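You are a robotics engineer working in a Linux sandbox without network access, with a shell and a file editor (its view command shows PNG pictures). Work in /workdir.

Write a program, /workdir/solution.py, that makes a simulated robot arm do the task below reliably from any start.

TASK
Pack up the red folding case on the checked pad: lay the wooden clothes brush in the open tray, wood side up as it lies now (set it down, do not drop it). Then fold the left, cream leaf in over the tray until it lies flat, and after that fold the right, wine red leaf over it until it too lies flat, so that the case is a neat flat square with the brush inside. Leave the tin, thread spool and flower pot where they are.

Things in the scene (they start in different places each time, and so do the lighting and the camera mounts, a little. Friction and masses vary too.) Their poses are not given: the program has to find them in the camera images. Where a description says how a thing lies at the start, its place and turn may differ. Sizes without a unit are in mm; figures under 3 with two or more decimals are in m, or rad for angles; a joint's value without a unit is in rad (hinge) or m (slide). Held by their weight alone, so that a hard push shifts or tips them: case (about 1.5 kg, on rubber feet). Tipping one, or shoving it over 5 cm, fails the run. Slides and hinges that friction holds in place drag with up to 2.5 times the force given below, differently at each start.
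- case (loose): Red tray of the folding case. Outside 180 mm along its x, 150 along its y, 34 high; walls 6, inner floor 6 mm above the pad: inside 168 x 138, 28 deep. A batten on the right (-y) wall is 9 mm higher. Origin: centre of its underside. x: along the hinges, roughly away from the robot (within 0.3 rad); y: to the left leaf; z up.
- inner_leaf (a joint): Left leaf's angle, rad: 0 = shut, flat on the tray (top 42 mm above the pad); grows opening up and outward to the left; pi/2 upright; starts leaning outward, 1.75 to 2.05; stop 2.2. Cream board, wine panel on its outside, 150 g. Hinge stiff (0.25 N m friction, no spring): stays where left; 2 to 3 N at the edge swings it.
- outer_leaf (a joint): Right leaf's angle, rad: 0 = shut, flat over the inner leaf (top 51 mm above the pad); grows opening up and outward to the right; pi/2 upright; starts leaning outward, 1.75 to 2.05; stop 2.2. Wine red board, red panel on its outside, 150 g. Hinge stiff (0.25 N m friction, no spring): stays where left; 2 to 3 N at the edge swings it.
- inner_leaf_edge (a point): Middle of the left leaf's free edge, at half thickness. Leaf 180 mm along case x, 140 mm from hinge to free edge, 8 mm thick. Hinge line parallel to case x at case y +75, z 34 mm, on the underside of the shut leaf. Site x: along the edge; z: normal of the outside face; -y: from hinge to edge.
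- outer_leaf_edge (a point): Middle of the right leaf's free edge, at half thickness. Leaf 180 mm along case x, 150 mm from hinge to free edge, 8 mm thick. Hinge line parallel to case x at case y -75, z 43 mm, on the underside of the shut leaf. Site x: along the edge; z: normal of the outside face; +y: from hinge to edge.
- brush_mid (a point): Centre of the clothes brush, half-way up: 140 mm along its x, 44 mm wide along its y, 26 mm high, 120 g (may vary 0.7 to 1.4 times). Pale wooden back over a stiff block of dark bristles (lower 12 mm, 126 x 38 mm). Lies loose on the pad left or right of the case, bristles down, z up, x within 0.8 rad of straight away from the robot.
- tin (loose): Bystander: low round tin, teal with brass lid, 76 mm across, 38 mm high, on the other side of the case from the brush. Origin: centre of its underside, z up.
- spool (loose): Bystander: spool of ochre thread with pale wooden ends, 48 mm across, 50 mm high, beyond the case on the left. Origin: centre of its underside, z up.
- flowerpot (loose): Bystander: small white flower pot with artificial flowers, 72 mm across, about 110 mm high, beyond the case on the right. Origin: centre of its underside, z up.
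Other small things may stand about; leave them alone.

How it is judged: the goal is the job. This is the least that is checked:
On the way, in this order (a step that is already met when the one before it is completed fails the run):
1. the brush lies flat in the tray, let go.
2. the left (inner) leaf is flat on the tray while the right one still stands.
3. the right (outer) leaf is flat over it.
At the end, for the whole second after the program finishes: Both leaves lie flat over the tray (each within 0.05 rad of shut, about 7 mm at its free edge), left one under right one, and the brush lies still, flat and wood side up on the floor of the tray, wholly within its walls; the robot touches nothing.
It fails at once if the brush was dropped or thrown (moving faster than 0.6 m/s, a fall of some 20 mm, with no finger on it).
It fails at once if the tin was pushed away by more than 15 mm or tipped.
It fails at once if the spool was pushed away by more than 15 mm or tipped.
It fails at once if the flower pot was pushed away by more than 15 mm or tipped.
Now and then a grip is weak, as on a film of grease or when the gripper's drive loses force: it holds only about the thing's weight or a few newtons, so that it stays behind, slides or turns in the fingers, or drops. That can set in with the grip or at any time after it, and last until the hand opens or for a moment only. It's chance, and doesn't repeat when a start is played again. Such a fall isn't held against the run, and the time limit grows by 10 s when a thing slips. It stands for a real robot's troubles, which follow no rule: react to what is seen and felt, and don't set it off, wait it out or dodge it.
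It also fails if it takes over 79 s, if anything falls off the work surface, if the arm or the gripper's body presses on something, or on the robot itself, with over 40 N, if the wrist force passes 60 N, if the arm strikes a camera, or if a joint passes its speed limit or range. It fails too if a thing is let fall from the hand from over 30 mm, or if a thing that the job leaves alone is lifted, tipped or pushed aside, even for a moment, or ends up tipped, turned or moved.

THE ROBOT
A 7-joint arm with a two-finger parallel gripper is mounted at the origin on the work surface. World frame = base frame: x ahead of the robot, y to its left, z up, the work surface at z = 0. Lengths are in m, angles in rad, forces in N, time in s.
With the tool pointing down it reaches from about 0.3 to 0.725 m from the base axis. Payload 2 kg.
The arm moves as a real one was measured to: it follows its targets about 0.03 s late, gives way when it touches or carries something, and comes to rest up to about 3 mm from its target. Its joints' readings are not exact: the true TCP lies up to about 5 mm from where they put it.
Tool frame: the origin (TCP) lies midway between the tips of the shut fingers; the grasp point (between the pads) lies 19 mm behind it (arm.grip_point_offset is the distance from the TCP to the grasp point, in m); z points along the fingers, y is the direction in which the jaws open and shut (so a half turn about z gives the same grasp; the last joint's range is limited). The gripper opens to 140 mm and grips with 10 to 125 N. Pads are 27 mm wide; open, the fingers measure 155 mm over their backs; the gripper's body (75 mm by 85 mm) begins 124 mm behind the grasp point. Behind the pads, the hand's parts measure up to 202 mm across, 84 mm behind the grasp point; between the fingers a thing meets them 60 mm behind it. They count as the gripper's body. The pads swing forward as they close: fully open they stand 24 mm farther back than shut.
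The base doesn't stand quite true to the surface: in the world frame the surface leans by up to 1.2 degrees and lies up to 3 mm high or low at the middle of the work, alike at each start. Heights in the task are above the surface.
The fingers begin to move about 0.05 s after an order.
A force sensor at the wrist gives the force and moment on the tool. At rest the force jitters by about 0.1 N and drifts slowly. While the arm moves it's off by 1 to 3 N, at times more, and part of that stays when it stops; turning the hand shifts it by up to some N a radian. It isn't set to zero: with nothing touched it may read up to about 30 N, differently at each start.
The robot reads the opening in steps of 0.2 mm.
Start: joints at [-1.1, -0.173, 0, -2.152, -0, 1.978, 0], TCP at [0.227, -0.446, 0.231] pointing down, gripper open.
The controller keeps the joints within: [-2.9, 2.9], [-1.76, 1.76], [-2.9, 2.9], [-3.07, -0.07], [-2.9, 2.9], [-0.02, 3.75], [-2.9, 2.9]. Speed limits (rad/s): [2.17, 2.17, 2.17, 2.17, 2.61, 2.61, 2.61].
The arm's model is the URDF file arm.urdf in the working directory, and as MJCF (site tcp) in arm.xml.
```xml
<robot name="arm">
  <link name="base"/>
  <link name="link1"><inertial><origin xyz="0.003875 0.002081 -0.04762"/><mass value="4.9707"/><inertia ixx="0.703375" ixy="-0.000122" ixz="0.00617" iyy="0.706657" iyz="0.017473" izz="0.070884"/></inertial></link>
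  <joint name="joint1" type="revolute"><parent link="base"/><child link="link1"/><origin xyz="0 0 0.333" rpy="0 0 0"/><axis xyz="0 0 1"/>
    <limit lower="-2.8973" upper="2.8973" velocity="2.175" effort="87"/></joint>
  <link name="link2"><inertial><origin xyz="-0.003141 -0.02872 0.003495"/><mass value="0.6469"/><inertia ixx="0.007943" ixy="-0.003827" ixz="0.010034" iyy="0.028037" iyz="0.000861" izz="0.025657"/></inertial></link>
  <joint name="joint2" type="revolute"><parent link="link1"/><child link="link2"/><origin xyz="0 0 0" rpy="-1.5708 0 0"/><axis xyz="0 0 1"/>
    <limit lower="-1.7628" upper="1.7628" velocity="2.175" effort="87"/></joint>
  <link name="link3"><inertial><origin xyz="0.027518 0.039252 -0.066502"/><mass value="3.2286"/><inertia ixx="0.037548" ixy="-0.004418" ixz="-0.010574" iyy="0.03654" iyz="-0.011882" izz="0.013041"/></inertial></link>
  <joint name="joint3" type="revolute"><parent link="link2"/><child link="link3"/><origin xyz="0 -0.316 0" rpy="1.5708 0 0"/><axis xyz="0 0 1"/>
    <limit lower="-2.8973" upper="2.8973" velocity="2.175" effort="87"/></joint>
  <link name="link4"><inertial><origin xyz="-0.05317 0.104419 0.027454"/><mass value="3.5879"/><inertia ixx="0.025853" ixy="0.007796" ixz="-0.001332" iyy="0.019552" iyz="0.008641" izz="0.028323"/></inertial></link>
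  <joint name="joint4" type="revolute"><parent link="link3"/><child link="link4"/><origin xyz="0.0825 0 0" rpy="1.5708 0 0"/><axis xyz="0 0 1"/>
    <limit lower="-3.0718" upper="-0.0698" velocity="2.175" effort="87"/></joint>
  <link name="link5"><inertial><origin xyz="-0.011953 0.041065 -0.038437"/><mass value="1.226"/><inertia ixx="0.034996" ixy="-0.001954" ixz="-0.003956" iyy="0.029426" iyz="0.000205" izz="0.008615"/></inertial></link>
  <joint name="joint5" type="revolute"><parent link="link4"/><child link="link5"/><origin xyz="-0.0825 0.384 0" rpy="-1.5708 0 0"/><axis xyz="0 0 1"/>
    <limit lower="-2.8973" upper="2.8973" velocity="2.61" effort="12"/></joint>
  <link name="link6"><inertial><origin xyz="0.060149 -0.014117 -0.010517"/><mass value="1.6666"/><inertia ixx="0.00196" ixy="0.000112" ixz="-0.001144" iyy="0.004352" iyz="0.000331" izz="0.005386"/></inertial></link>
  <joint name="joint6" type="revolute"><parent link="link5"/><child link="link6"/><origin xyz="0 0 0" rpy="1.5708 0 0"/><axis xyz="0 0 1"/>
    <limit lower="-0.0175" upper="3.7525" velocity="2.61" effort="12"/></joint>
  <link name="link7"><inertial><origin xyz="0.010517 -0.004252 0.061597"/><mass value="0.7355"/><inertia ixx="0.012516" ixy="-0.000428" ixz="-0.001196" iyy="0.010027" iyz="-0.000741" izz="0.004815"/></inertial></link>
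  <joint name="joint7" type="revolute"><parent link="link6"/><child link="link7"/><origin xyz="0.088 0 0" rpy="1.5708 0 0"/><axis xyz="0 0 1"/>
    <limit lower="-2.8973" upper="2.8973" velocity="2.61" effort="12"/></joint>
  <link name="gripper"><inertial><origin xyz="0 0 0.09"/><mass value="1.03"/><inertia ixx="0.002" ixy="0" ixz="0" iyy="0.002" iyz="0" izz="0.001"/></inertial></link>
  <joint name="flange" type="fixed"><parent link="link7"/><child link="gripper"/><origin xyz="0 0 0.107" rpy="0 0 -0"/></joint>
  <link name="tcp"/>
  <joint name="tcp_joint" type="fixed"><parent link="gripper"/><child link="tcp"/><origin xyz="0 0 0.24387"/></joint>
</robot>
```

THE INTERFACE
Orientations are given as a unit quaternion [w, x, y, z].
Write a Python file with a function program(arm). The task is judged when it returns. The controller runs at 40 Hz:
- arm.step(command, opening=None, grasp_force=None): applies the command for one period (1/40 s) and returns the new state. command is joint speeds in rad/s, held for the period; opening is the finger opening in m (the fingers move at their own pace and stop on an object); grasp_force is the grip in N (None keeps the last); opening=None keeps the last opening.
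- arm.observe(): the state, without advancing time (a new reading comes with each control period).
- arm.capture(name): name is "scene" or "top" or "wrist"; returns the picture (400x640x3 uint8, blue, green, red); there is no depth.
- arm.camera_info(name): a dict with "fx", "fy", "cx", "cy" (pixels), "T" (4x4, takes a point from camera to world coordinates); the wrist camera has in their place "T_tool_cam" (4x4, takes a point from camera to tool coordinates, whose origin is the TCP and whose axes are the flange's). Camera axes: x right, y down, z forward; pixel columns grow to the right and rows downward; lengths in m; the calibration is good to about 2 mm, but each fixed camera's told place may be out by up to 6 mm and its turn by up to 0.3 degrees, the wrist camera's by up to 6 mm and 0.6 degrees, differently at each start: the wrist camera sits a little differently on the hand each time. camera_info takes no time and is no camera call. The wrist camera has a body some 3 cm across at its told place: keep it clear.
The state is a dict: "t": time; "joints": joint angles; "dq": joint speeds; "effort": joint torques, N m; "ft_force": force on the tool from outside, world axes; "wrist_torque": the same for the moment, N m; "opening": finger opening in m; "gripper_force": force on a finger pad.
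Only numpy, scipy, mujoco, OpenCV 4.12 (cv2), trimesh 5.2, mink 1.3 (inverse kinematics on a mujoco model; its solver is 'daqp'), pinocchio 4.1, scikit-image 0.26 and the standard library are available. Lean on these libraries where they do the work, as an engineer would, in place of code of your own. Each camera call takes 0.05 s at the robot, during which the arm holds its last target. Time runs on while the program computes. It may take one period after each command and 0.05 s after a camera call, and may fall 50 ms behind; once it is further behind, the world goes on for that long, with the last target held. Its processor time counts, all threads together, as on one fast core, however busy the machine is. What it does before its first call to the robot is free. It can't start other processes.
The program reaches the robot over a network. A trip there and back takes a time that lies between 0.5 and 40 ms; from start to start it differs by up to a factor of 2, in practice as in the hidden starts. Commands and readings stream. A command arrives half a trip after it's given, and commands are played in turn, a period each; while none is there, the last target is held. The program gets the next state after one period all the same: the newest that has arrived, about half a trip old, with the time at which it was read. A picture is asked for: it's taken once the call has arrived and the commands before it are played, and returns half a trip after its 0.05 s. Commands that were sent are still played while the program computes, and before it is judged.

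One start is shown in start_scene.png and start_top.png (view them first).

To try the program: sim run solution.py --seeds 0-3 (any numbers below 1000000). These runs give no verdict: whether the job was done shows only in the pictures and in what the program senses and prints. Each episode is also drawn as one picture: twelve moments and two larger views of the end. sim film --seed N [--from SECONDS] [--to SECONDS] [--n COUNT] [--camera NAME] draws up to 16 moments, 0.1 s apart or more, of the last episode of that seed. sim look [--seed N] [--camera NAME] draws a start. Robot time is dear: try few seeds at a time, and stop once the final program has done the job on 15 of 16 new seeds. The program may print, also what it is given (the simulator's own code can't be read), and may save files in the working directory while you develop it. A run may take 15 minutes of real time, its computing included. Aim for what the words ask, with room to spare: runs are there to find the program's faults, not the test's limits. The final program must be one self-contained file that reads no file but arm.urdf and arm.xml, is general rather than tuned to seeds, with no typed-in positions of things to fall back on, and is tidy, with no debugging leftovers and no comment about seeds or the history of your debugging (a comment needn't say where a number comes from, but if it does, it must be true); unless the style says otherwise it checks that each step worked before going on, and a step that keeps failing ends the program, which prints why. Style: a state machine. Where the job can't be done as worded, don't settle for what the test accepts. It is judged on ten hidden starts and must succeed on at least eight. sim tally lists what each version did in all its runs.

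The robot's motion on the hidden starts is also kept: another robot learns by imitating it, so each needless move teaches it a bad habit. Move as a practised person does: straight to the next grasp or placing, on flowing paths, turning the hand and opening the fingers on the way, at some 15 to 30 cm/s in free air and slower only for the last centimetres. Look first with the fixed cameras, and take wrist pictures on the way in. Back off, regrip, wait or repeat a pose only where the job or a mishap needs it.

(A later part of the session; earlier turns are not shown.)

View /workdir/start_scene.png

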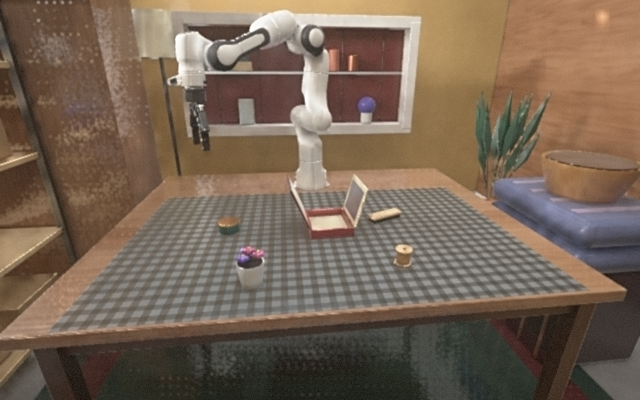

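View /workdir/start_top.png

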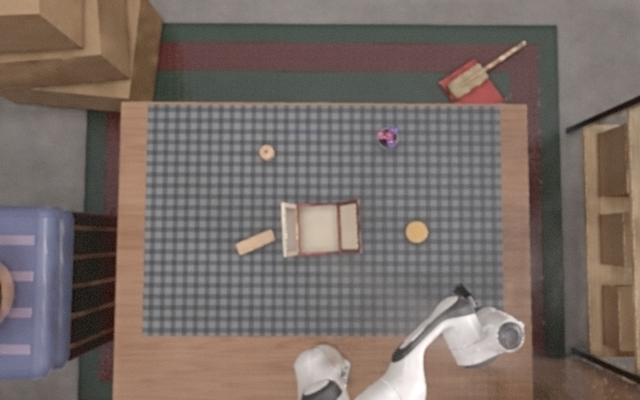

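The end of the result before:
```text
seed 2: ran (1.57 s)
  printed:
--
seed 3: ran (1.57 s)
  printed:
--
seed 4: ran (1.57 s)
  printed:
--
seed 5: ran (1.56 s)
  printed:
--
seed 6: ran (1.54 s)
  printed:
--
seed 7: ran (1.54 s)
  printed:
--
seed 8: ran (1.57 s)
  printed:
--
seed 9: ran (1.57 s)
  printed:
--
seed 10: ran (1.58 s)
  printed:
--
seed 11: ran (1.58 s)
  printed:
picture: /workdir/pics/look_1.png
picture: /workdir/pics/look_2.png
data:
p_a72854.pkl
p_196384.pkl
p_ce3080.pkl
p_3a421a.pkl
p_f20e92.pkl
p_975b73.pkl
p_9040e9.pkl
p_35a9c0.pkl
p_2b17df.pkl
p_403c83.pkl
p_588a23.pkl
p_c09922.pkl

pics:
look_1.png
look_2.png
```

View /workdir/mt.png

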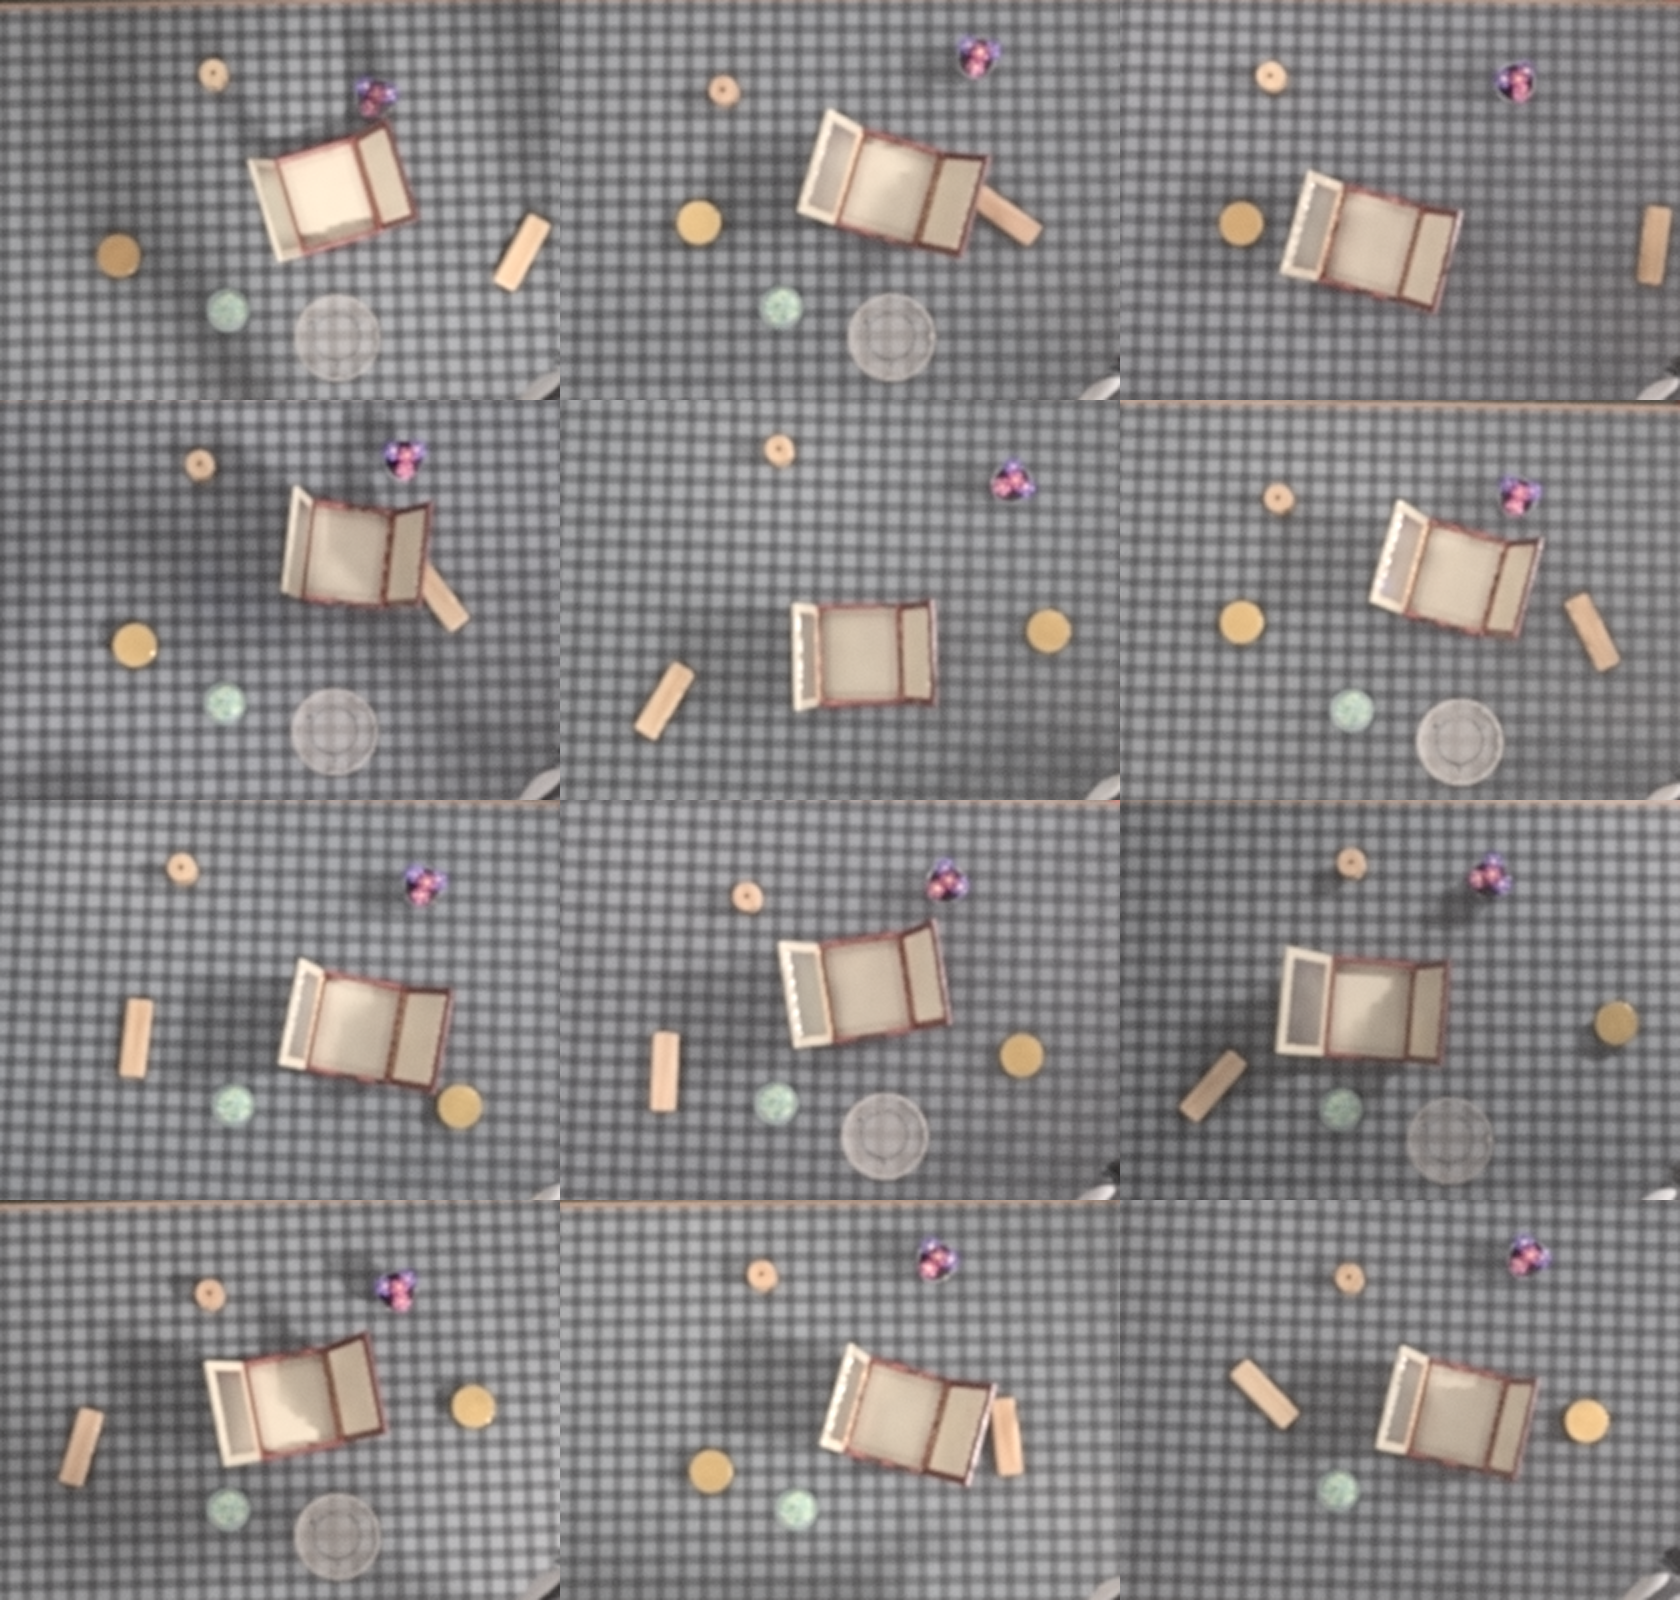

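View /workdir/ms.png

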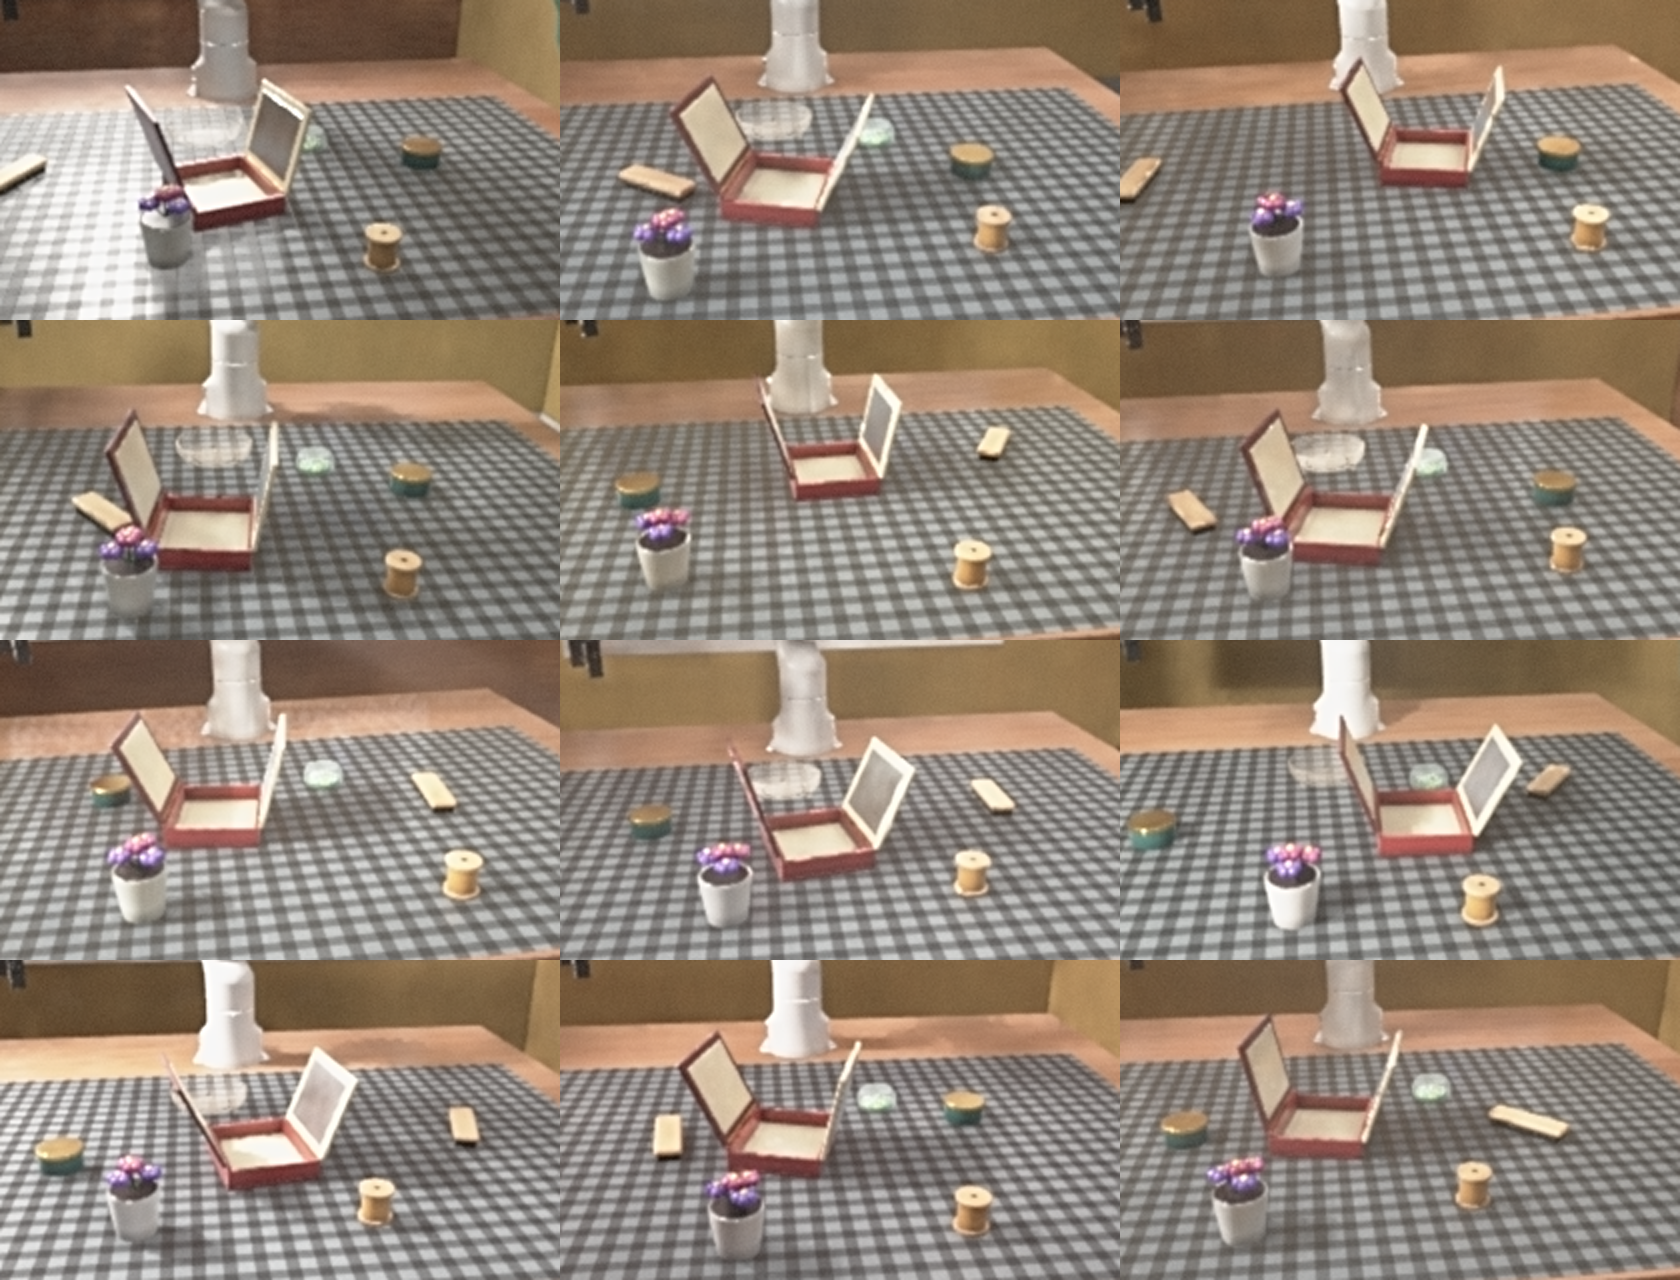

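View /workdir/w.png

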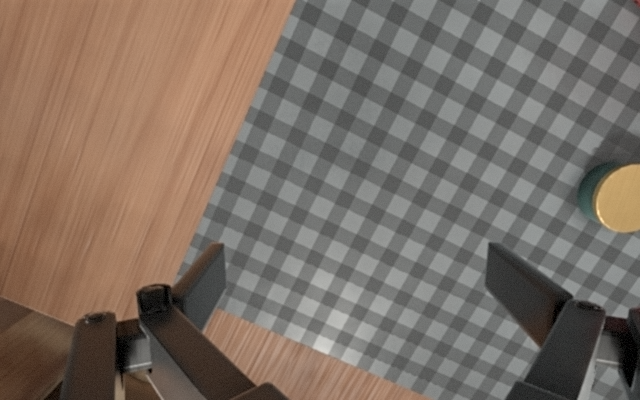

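```bash
cd /workdir; cat > mont2.py <<'E'
import pickle,glob,os,cv2,numpy as np
fs=sorted(glob.glob('data/p_*.pkl'),key=os.path.getmtime)
T=[]
for f in fs:
    d=pickle.load(open(f,'rb'))
    w=d['wrist']
    T.append(cv2.resize(np.hstack([w[215:325,170:260],w[215:325,460:550]]),None,fx=3,fy=3,interpolation=cv2.INTER_CUBIC))
g=lambda L:np.vstack([np.hstack(L[i:i+3]) for i in range(0,12,3)])
cv2.imwrite('mw.png',g(T))
d=pickle.load(open(fs[3],'rb'))
cv2.imwrite('z.png',np.hstack([cv2.resize(d['top'][130:250,300:430],None,fx=6,fy=6,interpolation=cv2.INTER_NEAREST),cv2.resize(d['scene'][170:290,210:340],None,fx=6,fy=6,interpolation=cv2.INTER_NEAREST)]))
E
python mont2.py; python -c "
import os
for g in ('egl','osmesa'):
    os.system(f'MUJOCO_GL={g} python -c \"import mujoco;m=mujoco.MjModel.from_xml_path(\\\"arm.xml\\\");r=mujoco.Renderer(m);print(1)\" 2>&1 | tail -1')"
```

View /workdir/mw.png

View /workdir/z.png

```text
AttributeError: 'NoneType' object has no attribute 'eglQueryString'
AttributeError: 'NoneType' object has no attribute 'glGetError'
```

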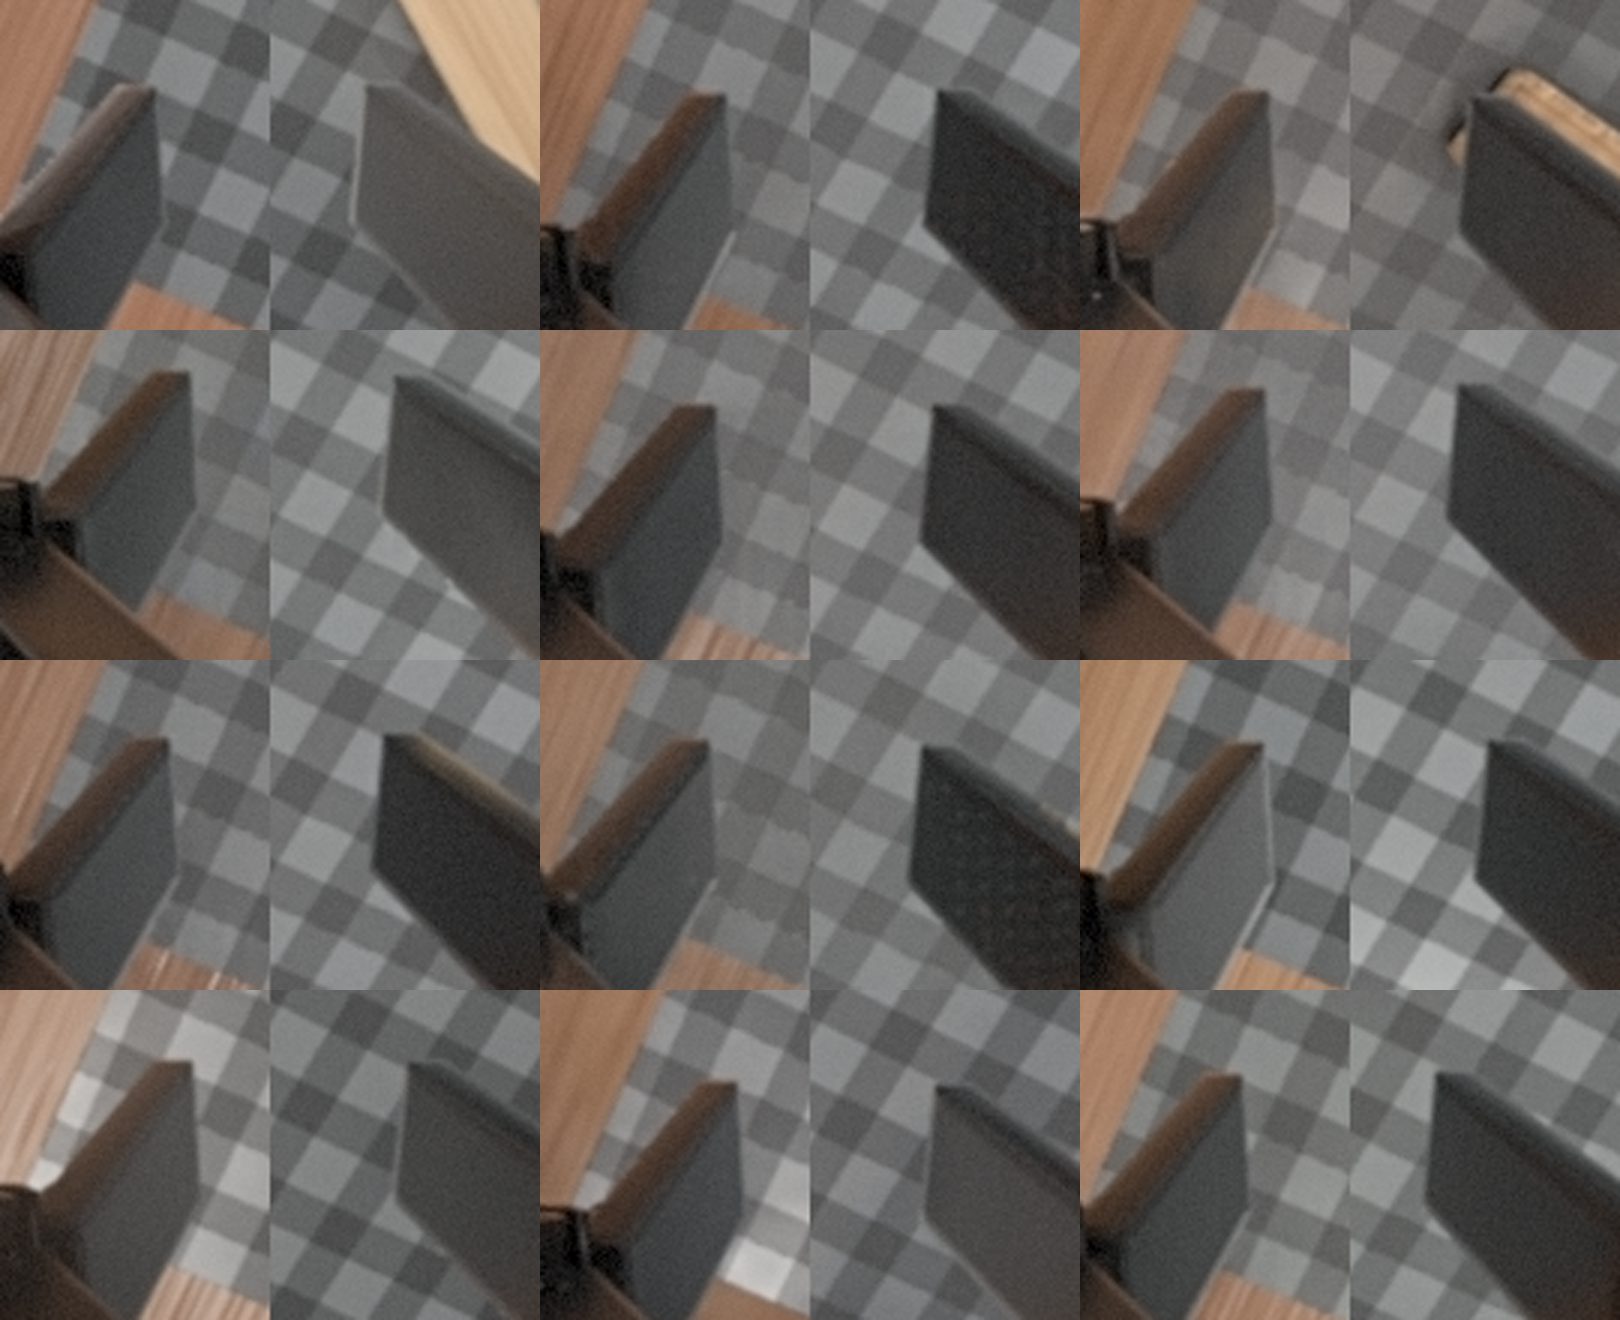

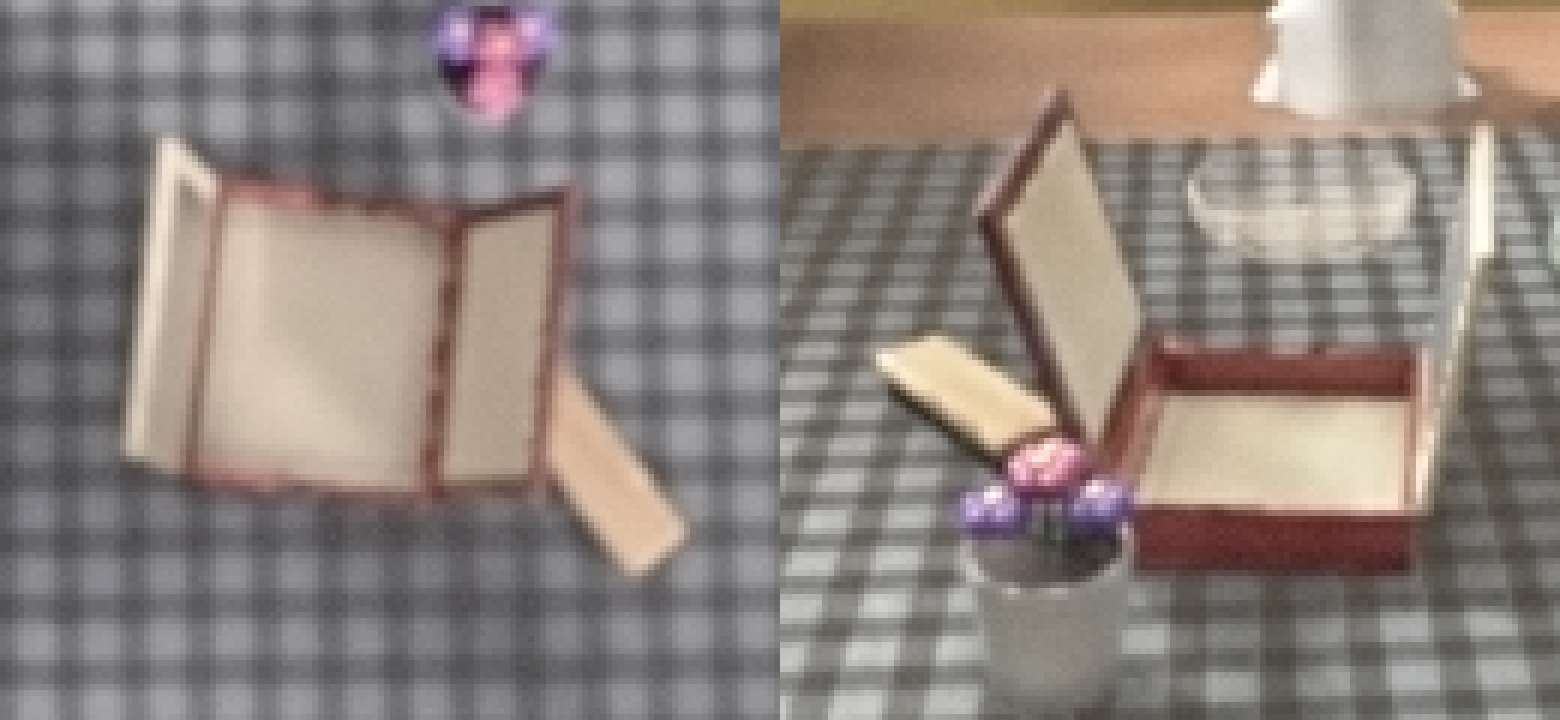

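```bash
cd /workdir; cat > probe2.py <<'E'
import numpy as np, pickle, hashlib, mujoco, mink, time
from scipy.spatial.transform import Rotation as Rot
DT=1/40
def program(arm):
    m=mujoco.MjModel.from_xml_path('arm.xml'); cfg=mink.Configuration(m)
    task=mink.FrameTask('tcp','site',1.0,0.5); post=mink.PostureTask(m,[0,0,3e-2,0,0,0,0]); post.set_target(np.zeros(7))
    s=arm.observe(); q=s['joints'].copy(); cfg.update(q)
    log=[];pics=[]
    def cap(n):
        a=arm.observe(); im=arm.capture(n); pics.append(dict(name=n,im=im,before=a,after=arm.observe(),info=arm.camera_info(n),i=len(log)))
    for n in('top','scene','wrist'):cap(n)
    cur=np.r_[cfg.get_transform_frame_to_world('tcp','site').translation(),-1.1,.14]
    def step(p):
        nonlocal q
        R=Rot.from_euler('z',p[3]).as_matrix()@np.diag([1.,-1,-1])
        task.set_target(mink.SE3.from_rotation_and_translation(mink.SO3.from_matrix(R),p[:3]))
        for _ in range(2): cfg.integrate_inplace(mink.solve_ik(cfg,[task,post],DT,'daqp',1e-6),DT)
        s=arm.step((cfg.q-q)/DT,opening=float(p[4])); q=cfg.q.copy(); log.append((p.copy(),q,s))
    def go(g,T,capat=None):
        nonlocal cur
        n=int(T/DT);g=np.array(g)
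        for i in range(1,n+1):
            u=i/n;step(cur+(g-cur)*(10*u**3-15*u**4+6*u**5))
            if i==capat:cap('wrist')
        cur=g
    def hold(n):
        for _ in range(n):step(cur)
    go([.48,-.27,.24,0,.075],1.8); cap('wrist'); hold(8); cap('wrist'); cap('scene')
    go([.54,0,.26,0,.044],1.8,36); hold(8); cap('wrist'); cap('top');cap('scene')
    go([.50,.25,.24,0,0],1.8); hold(8); cap('wrist');cap('scene')
    h=hashlib.md5(pics[0]['im'].tobytes()).hexdigest()[:6]
    pickle.dump((log,pics),open(f'data/m_{h}.pkl','wb'));print(h)
E
sim run probe2.py --seeds 1-3; cat > an.py <<'E'
import pickle,glob,numpy as np,mujoco,cv2
np.set_printoptions(precision=2,suppress=True,linewidth=200)
m=mujoco.MjModel.from_xml_path('arm.xml');d=mujoco.MjData(m)
def fk(q): d.qpos[:]=q;mujoco.mj_kinematics(m,d);return d.site_xpos[0].copy()
rows=[]
for k,f in enumerate(sorted(glob.glob('data/m_*.pkl'))):
    log,pics=pickle.load(open(f,'rb'))
    print(f,[(p['name'],p['i'],round(p['before']['t'],3),round(p['after']['t'],3)) for p in pics])
    for i,(p,q,s) in enumerate(log):
        if (k==0 and (i%6==0 or 110<i<126)) or i in(79,159,239):print(i,round(s['t'],3),(fk(q)-p[:3])*1e3,(fk(s['joints'])-p[:3])*1e3,s['ft_force'],round(p[4],4),round(s['opening'],4),s['gripper_force'])
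    w=[p['im'] for p in pics if p['name']=='wrist']
    rows.append(np.hstack([w[2],w[4],w[5]]))
cv2.imwrite('w.png',np.vstack(rows))
E
python an.py
```

View /workdir/w.png

```text
seed 1: ran (8.18 s)
  peaks (forces smoothed over 0.04 s; joint_speed as a share of its limit): {'wrist_N': 5.08, 'joint_speed': 0.33}
  printed:
    a72854
seed 2: ran (8.09 s)
  peaks (forces smoothed over 0.04 s; joint_speed as a share of its limit): {'wrist_N': 4.56, 'joint_speed': 0.32}
  printed:
    ce3080
seed 3: ran (8.13 s)
  peaks (forces smoothed over 0.04 s; joint_speed as a share of its limit): {'wrist_N': 4.56, 'joint_speed': 0.32}
  printed:
    f20e92
seed 1 drawn, picture: /workdir/pics/film_15_1.png
seed 2 drawn, picture: /workdir/pics/film_15_2.png
seed 3 drawn, picture: /workdir/pics/film_15_3.png
3 run
data/m_a72854.pkl [('top', 0, 0.0, 0.067), ('scene', 0, 0.067, 0.133), ('wrist', 0, 0.133, 0.208), ('wrist', 72, 2.008, 2.083), ('wrist', 80, 2.283, 2.358), ('scene', 80, 2.358, 2.425), ('wrist', 116, 3.325, 3.4), ('wrist', 160, 4.5, 4.583), ('top', 160, 4.583, 4.65), ('scene', 160, 4.65, 4.725), ('wrist', 240, 6.725, 6.8), ('scene', 240, 6.8, 6.875)]
0 0.233 [-0.  0. -0.] [-0.01 -0.01  0.01] [ 0.62 -4.18 -1.82] 0.14 0.14 0.0
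6 0.383 [ 0. -0.  0.] [-1.72 -1.53 -0.  ] [-0.07 -4.32 -1.87] 0.1395 0.14 0.0
12 0.533 [ 0. -0. -0.] [-4.93 -4.74 -0.33] [-1.41 -3.78 -1.25] 0.1371 0.1387 0.0
18 0.683 [ 0. -0. -0.] [-7.21 -7.15 -0.59] [-0.34 -4.1  -2.91] 0.1323 0.1352 0.0
24 0.833 [ 0. -0. -0.] [-9.62 -8.88 -0.52] [-1.34 -4.73 -1.74] 0.125 0.1292 0.0
30 0.983 [ 0. -0. -0.] [-11.41  -8.97  -1.17] [ 1.03 -4.94 -2.32] 0.1159 0.1208 0.0
36 1.133 [ 0. -0. -0.] [-12.2   -7.9   -0.28] [-1.05 -3.45 -2.49] 0.1058 0.1112 0.0
42 1.283 [ 0. -0. -0.] [-10.94  -7.19  -0.82] [ 1.47 -3.03 -1.34] 0.0959 0.1011 0.0
48 1.433 [ 0. -0. -0.] [-8.45 -5.54 -1.14] [ 3.93 -1.91 -3.61] 0.0873 0.0918 0.0
54 1.583 [ 0. -0. -0.] [-5.41 -3.35 -0.73] [ 0.96 -1.96 -2.93] 0.0808 0.0841 0.0
60 1.733 [ 0. -0. -0.] [-2.06 -1.51 -0.77] [ 1.3  -2.74 -2.33] 0.0768 0.0787 0.0
66 1.883 [ 0. -0.  0.] [ 0.49 -0.17 -0.42] [ 0.95 -2.82 -1.13] 0.0752 0.0759 0.0
72 2.108 [-0. -0.  0.] [ 0.73 -0.54 -0.1 ] [ 0.61 -3.56 -1.91] 0.075 0.075 0.0
78 2.258 [ 0. -0. -0.] [ 0.71 -0.56 -0.11] [ 0.84 -3.58 -1.72] 0.075 0.075 0.0
79 2.283 [-0.  0.  0.] [ 0.71 -0.56 -0.1 ] [ 0.88 -3.57 -1.84] 0.075 0.075 0.0
84 2.55 [-0. -0. -0.] [ 0.56 -1.32 -0.17] [ 0.68 -3.73 -1.88] 0.0749 0.075 0.0
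90 2.7 [-0.  0. -0.] [ 0.16 -5.42 -0.74] [ 0.42 -4.85 -1.51] 0.0741 0.0746 0.0
96 2.85 [-0.  0. -0.] [ 0.42 -9.56 -1.1 ] [ 1.13 -4.87 -1.86] 0.0722 0.0733 0.0
102 3.0 [-0.  0. -0.] [ -0.45 -12.1   -0.78] [-0.43 -4.85 -2.1 ] 0.0691 0.0709 0.0
108 3.15 [-0.  0. -0.] [ -0.95 -14.09  -0.96] [ 1.   -4.26 -1.12] 0.065 0.0673 0.0
111 3.225 [-0.  0. -0.] [ -0.99 -14.47  -1.14] [ 1.95 -3.81 -3.06] 0.0627 0.0651 0.0
112 3.25 [-0.  0. -0.] [ -1.   -14.5   -1.16] [ 1.25 -2.98 -3.07] 0.0619 0.0645 0.0
113 3.275 [-0.  0. -0.] [ -1.02 -14.47  -1.18] [ 1.62 -3.54 -2.88] 0.0611 0.0636 0.0
114 3.3 [-0.  0. -0.] [ -1.05 -14.41  -1.18] [ 0.75 -3.25 -2.59] 0.0603 0.0628 0.0
115 3.325 [-0.  0. -0.] [ -1.06 -14.32  -1.16] [ 0.36 -3.33 -2.72] 0.0595 0.0621 0.0
116 3.425 [-0.  0. -0.] [2.21 1.63 0.1 ] [ 3.24  3.21 -1.15] 0.0587 0.0596 0.0
117 3.45 [-0.  0. -0.] [ 1.03 -3.44 -0.25] [ 1.21 -0.84 -1.07] 0.0579 0.0596 0.0
118 3.475 [-0.  0. -0.] [-0.34 -9.31 -0.7 ] [ 0.85 -4.32 -1.58] 0.0571 0.0596 0.0
119 3.5 [-0. -0. -0.] [ -1.65 -14.92  -1.21] [-0.27 -6.92 -2.12] 0.0563 0.0589 0.0
120 3.525 [-0. -0. -0.] [ -2.66 -19.28  -1.71] [-1.98 -8.53 -2.5 ] 0.0555 0.058 0.0
121 3.55 [-0. -0. -0.] [ -3.21 -21.76  -2.13] [-0.96 -9.01 -3.16] 0.0547 0.0572 0.0
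122 3.575 [-0. -0. -0.] [ -3.28 -22.22  -2.42] [-0.84 -8.87 -3.63] 0.054 0.0565 0.0
123 3.6 [-0. -0. -0.] [ -2.98 -20.93  -2.49] [ 0.17 -7.74 -4.23] 0.0533 0.0557 0.0
124 3.625 [-0. -0. -0.] [ -2.48 -18.37  -2.38] [ 1.19 -6.25 -4.28] 0.0525 0.0548 0.0
125 3.65 [-0. -0. -0.] [ -1.93 -15.    -2.1 ] [ 1.46 -3.88 -4.32] 0.0518 0.0542 0.0
126 3.675 [-0. -0. -0.] [ -1.48 -11.39  -1.69] [ 0.66 -2.16 -3.46] 0.0512 0.0533 0.0
132 3.825 [-0. -0. -0.] [-1.73 -4.07 -0.14] [ 0.9  -2.24 -1.97] 0.0477 0.0495 0.0
138 3.975 [-0. -0. -0.] [-0.63 -6.13 -0.97] [-0.   -3.65 -3.26] 0.0454 0.0464 0.0
144 4.125 [-0. -0. -0.] [ 0.3   0.49 -0.53] [ 0.95 -2.44 -1.79] 0.0442 0.0447 0.0
150 4.275 [-0. -0. -0.] [0.4  0.19 0.02] [ 1.04 -3.64 -1.82] 0.044 0.0441 0.0
156 4.425 [0. 0. 0.] [ 0.41 -0.31 -0.22] [ 0.68 -3.85 -1.83] 0.044 0.0441 0.0
159 4.5 [0. 0. 0.] [ 0.43 -0.07 -0.2 ] [ 0.69 -3.47 -1.7 ] 0.044 0.0441 0.0
162 4.8 [-0. -0. -0.] [ 0.46 -0.2  -0.18] [ 0.73 -3.56 -1.9 ] 0.044 0.0441 0.0
168 4.95 [-0. -0. -0.] [ 1.06 -3.07  0.13] [ 0.44 -4.73 -1.99] 0.0433 0.0439 0.0
174 5.1 [-0. -0. -0.] [ 2.41 -6.57  0.63] [ 0.96 -4.13 -1.62] 0.0412 0.0426 0.0
180 5.25 [-0. -0. -0.] [ 2.53 -9.33  0.34] [ 0.89 -3.77 -3.42] 0.0373 0.0396 0.0
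186 5.4 [-0. -0. -0.] [  2.64 -11.66   1.25] [ 0.35 -5.1  -2.5 ] 0.0319 0.035 0.0
192 5.55 [-0. -0. -0.] [  2.41 -12.55   1.16] [ 2.11 -4.45 -1.09] 0.0254 0.029 0.0
198 5.7 [-0. -0. -0.] [  1.2  -12.37   1.81] [ 0.07 -4.13 -2.41] 0.0186 0.0221 0.0
204 5.85 [-0. -0. -0.] [  0.33 -10.94   0.72] [ 0.55 -3.37 -2.19] 0.0121 0.0155 0.0
210 6.0 [-0. -0. -0.] [ 0.28 -8.18  0.29] [-0.26 -4.28 -1.26] 0.0067 0.0095 0.0
216 6.15 [-0. -0. -0.] [-0.34 -4.97  0.26] [ 1.   -2.6  -1.95] 0.0028 0.0047 0.0
222 6.3 [-0. -0. -0.] [-0.61 -1.94 -0.07] [ 0.88 -3.   -2.3 ] 0.0007 0.0017 0.0
228 6.45 [-0. -0. -0.] [-0.53 -0.02 -0.12] [ 0.9  -3.21 -2.04] 0.0 0.0002 0.0
234 6.6 [-0. -0.  0.] [-0.23 -0.25 -0.03] [ 1.02 -3.61 -1.98] 0.0 0.0 0.0
239 6.725 [ 0. -0.  0.] [-0.16 -0.4  -0.03] [ 0.93 -3.76 -1.57] 0.0 0.0 0.0
data/m_ce3080.pkl [('top', 0, 0.0, 0.058), ('scene', 0, 0.058, 0.125), ('wrist', 0, 0.125, 0.192), ('wrist', 72, 1.992, 2.058), ('wrist', 80, 2.258, 2.325), ('scene', 80, 2.325, 2.392), ('wrist', 116, 3.292, 3.358), ('wrist', 160, 4.458, 4.517), ('top', 160, 4.517, 4.583), ('scene', 160, 4.583, 4.65), ('wrist', 240, 6.65, 6.717), ('scene', 240, 6.717, 6.783)]
79 2.258 [-0. -0. -0.] [ 0.71 -0.56 -0.11] [-0.27 -1.51 -6.08] 0.075 0.075 0.0
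159 4.458 [ 0. -0.  0.] [ 0.42 -0.04 -0.21] [-0.15 -1.3  -5.73] 0.044 0.0441 0.0
239 6.65 [ 0. -0.  0.] [-0.18 -0.36 -0.03] [-0.28 -1.74 -6.26] 0.0 0.0 0.0
data/m_f20e92.pkl [('top', 0, 0.0, 0.058), ('scene', 0, 0.058, 0.133), ('wrist', 0, 0.133, 0.2), ('wrist', 72, 2.0, 2.067), ('wrist', 80, 2.267, 2.342), ('scene', 80, 2.342, 2.408), ('wrist', 116, 3.308, 3.375), ('wrist', 160, 4.475, 4.55), ('top', 160, 4.55, 4.617), ('scene', 160, 4.617, 4.692), ('wrist', 240, 6.692, 6.758), ('scene', 240, 6.758, 6.825)]
79 2.267 [ 0. -0. -0.] [ 0.69 -0.56 -0.12] [ 1.84 -0.1  -0.09] 0.075 0.075 0.0
159 4.475 [-0. -0.  0.] [ 0.43 -0.04 -0.21] [1.63 0.16 0.26] 0.044 0.0441 0.0
239 6.692 [ 0. -0.  0.] [-0.18 -0.36 -0.03] [1.71 0.2  0.2 ] 0.0 0.0 0.0
```

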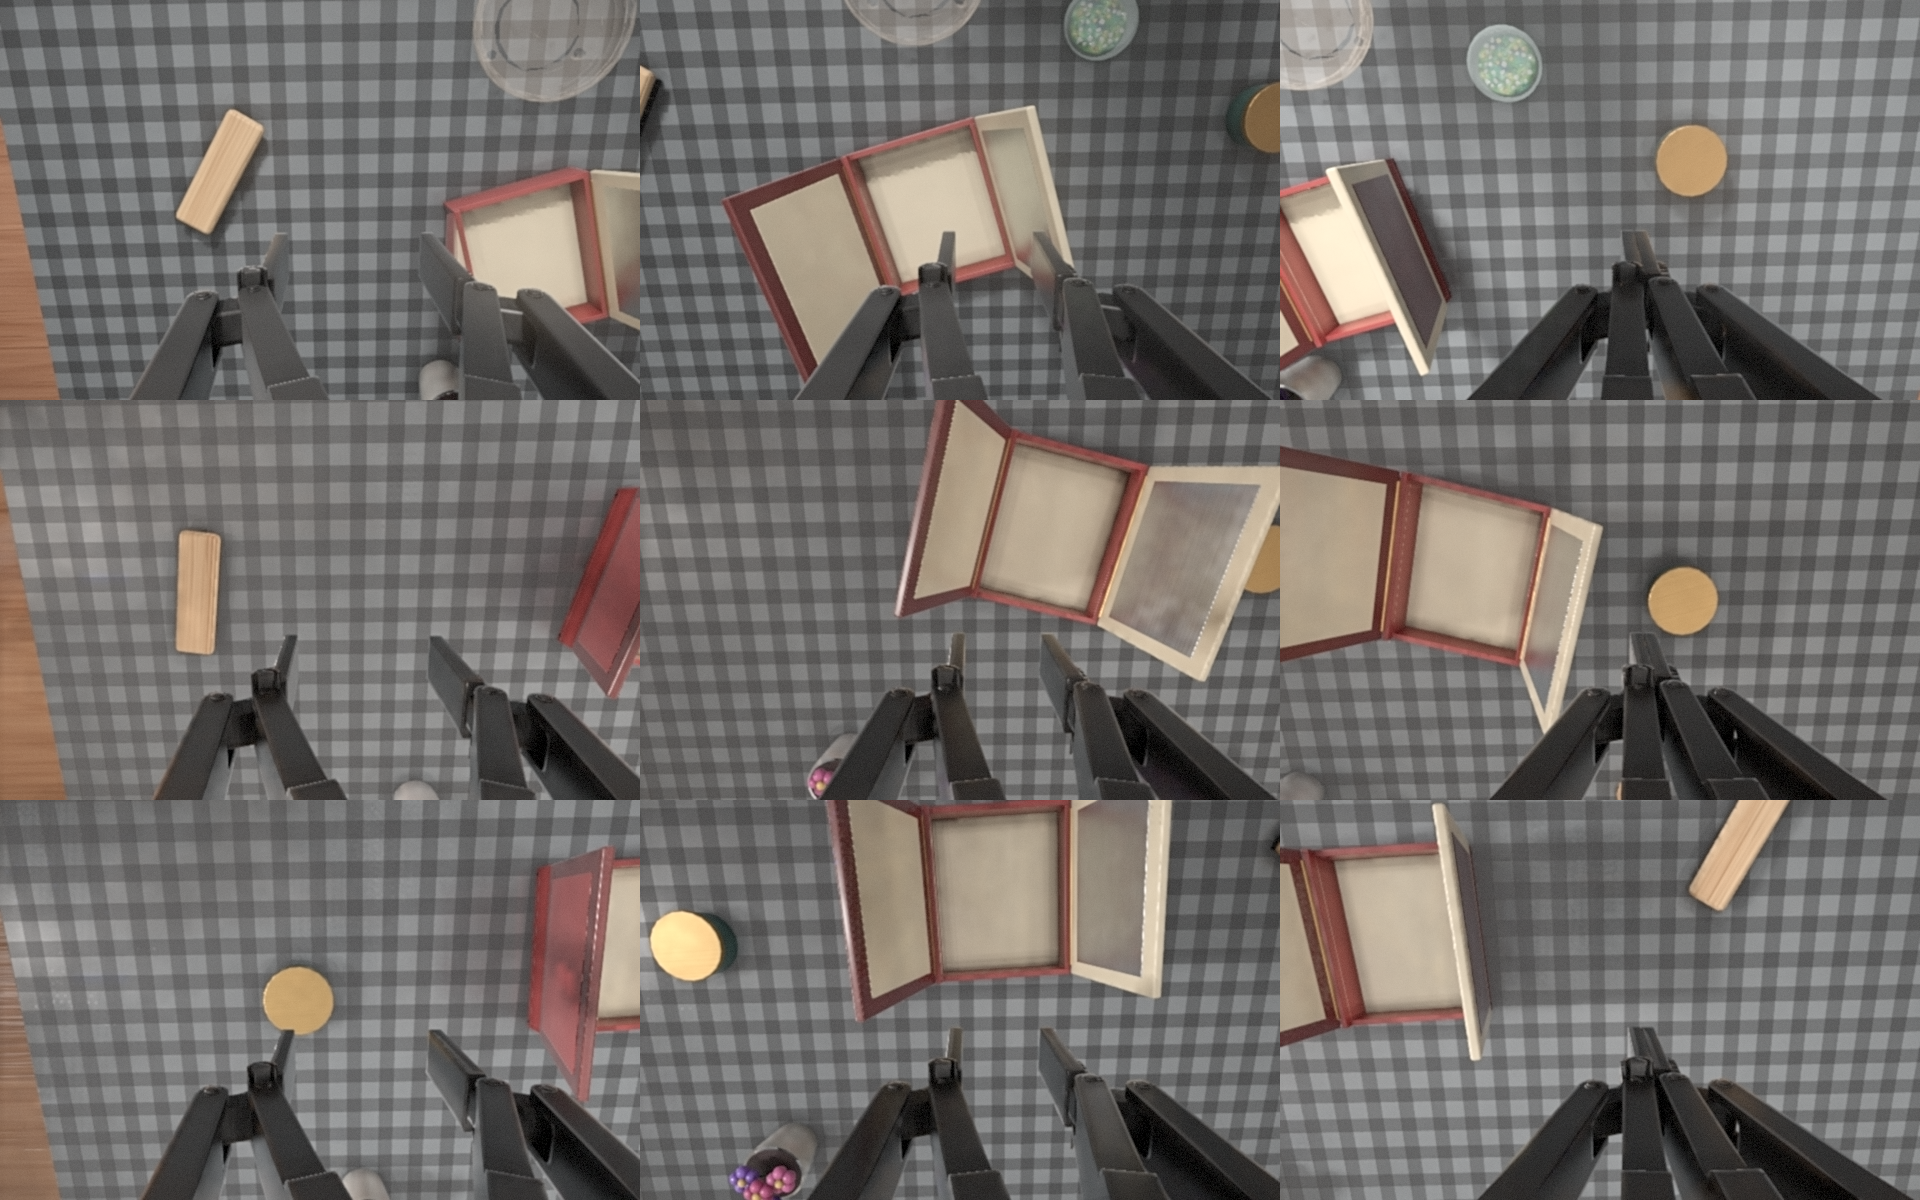

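View /workdir/pics/film_15_1.png

```bash
cd /workdir; python -c "
import cv2; print(cv2.imread('pics/look_1.png').shape, cv2.imread('pics/look_2.png').shape)"; time sim look --seed 100 --camera top; python -c "
import cv2,glob; print([(f,cv2.imread(f).shape) for f in glob.glob('pics/look*')])"
```

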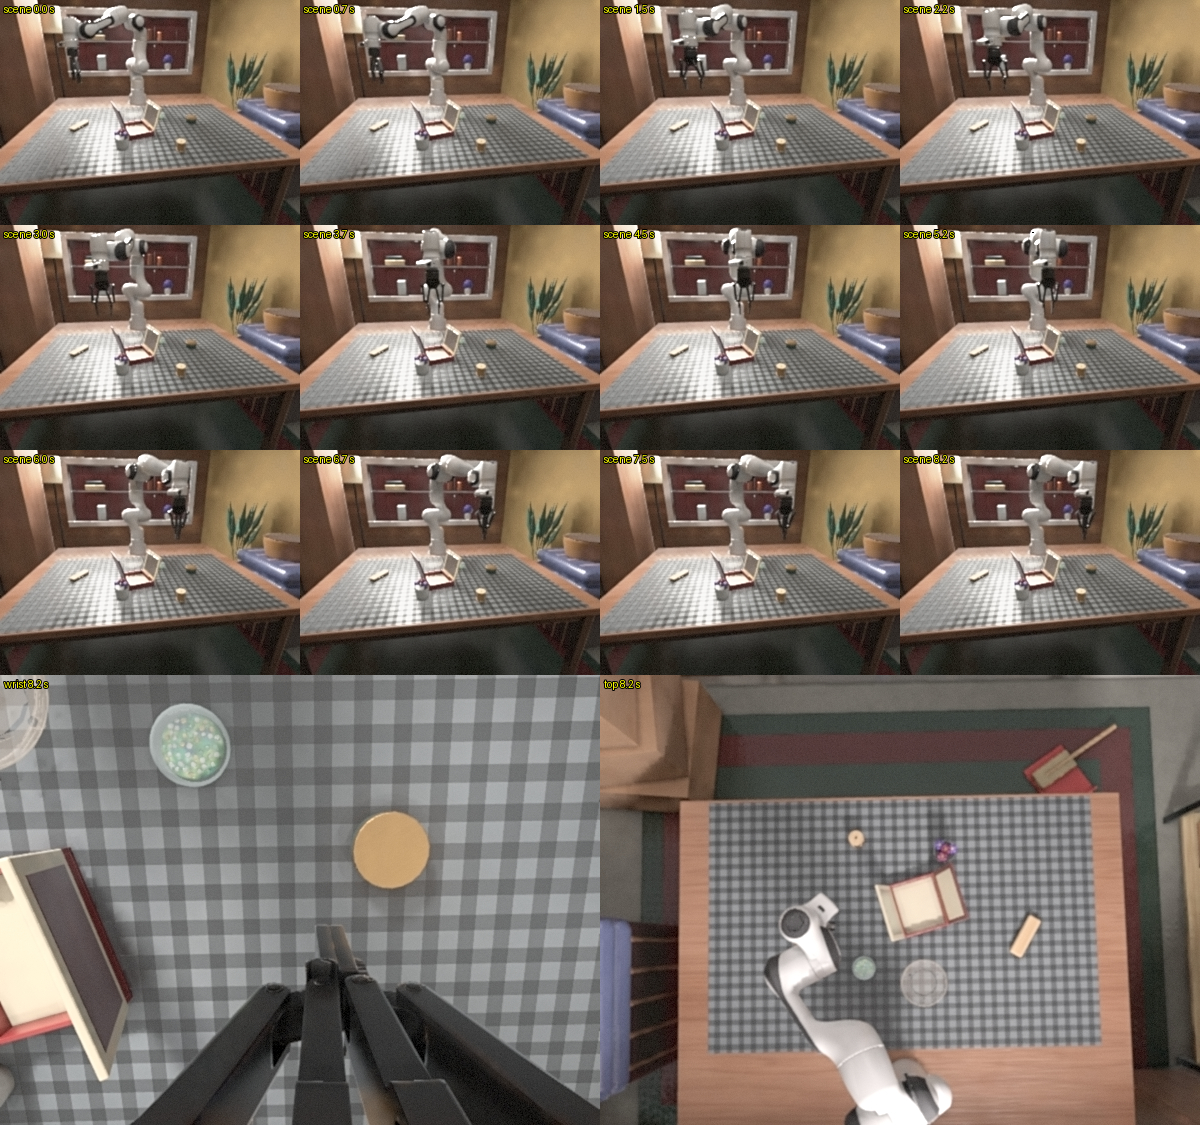

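```text
(400, 640, 3) (400, 640, 3)
picture: /workdir/pics/look_3.png
[('pics/look_3.png', (400, 640, 3)), ('pics/look_1.png', (400, 640, 3)), ('pics/look_2.png', (400, 640, 3))]

real	0m1.684s
user	0m0.017s
sys	0m0.009s
```

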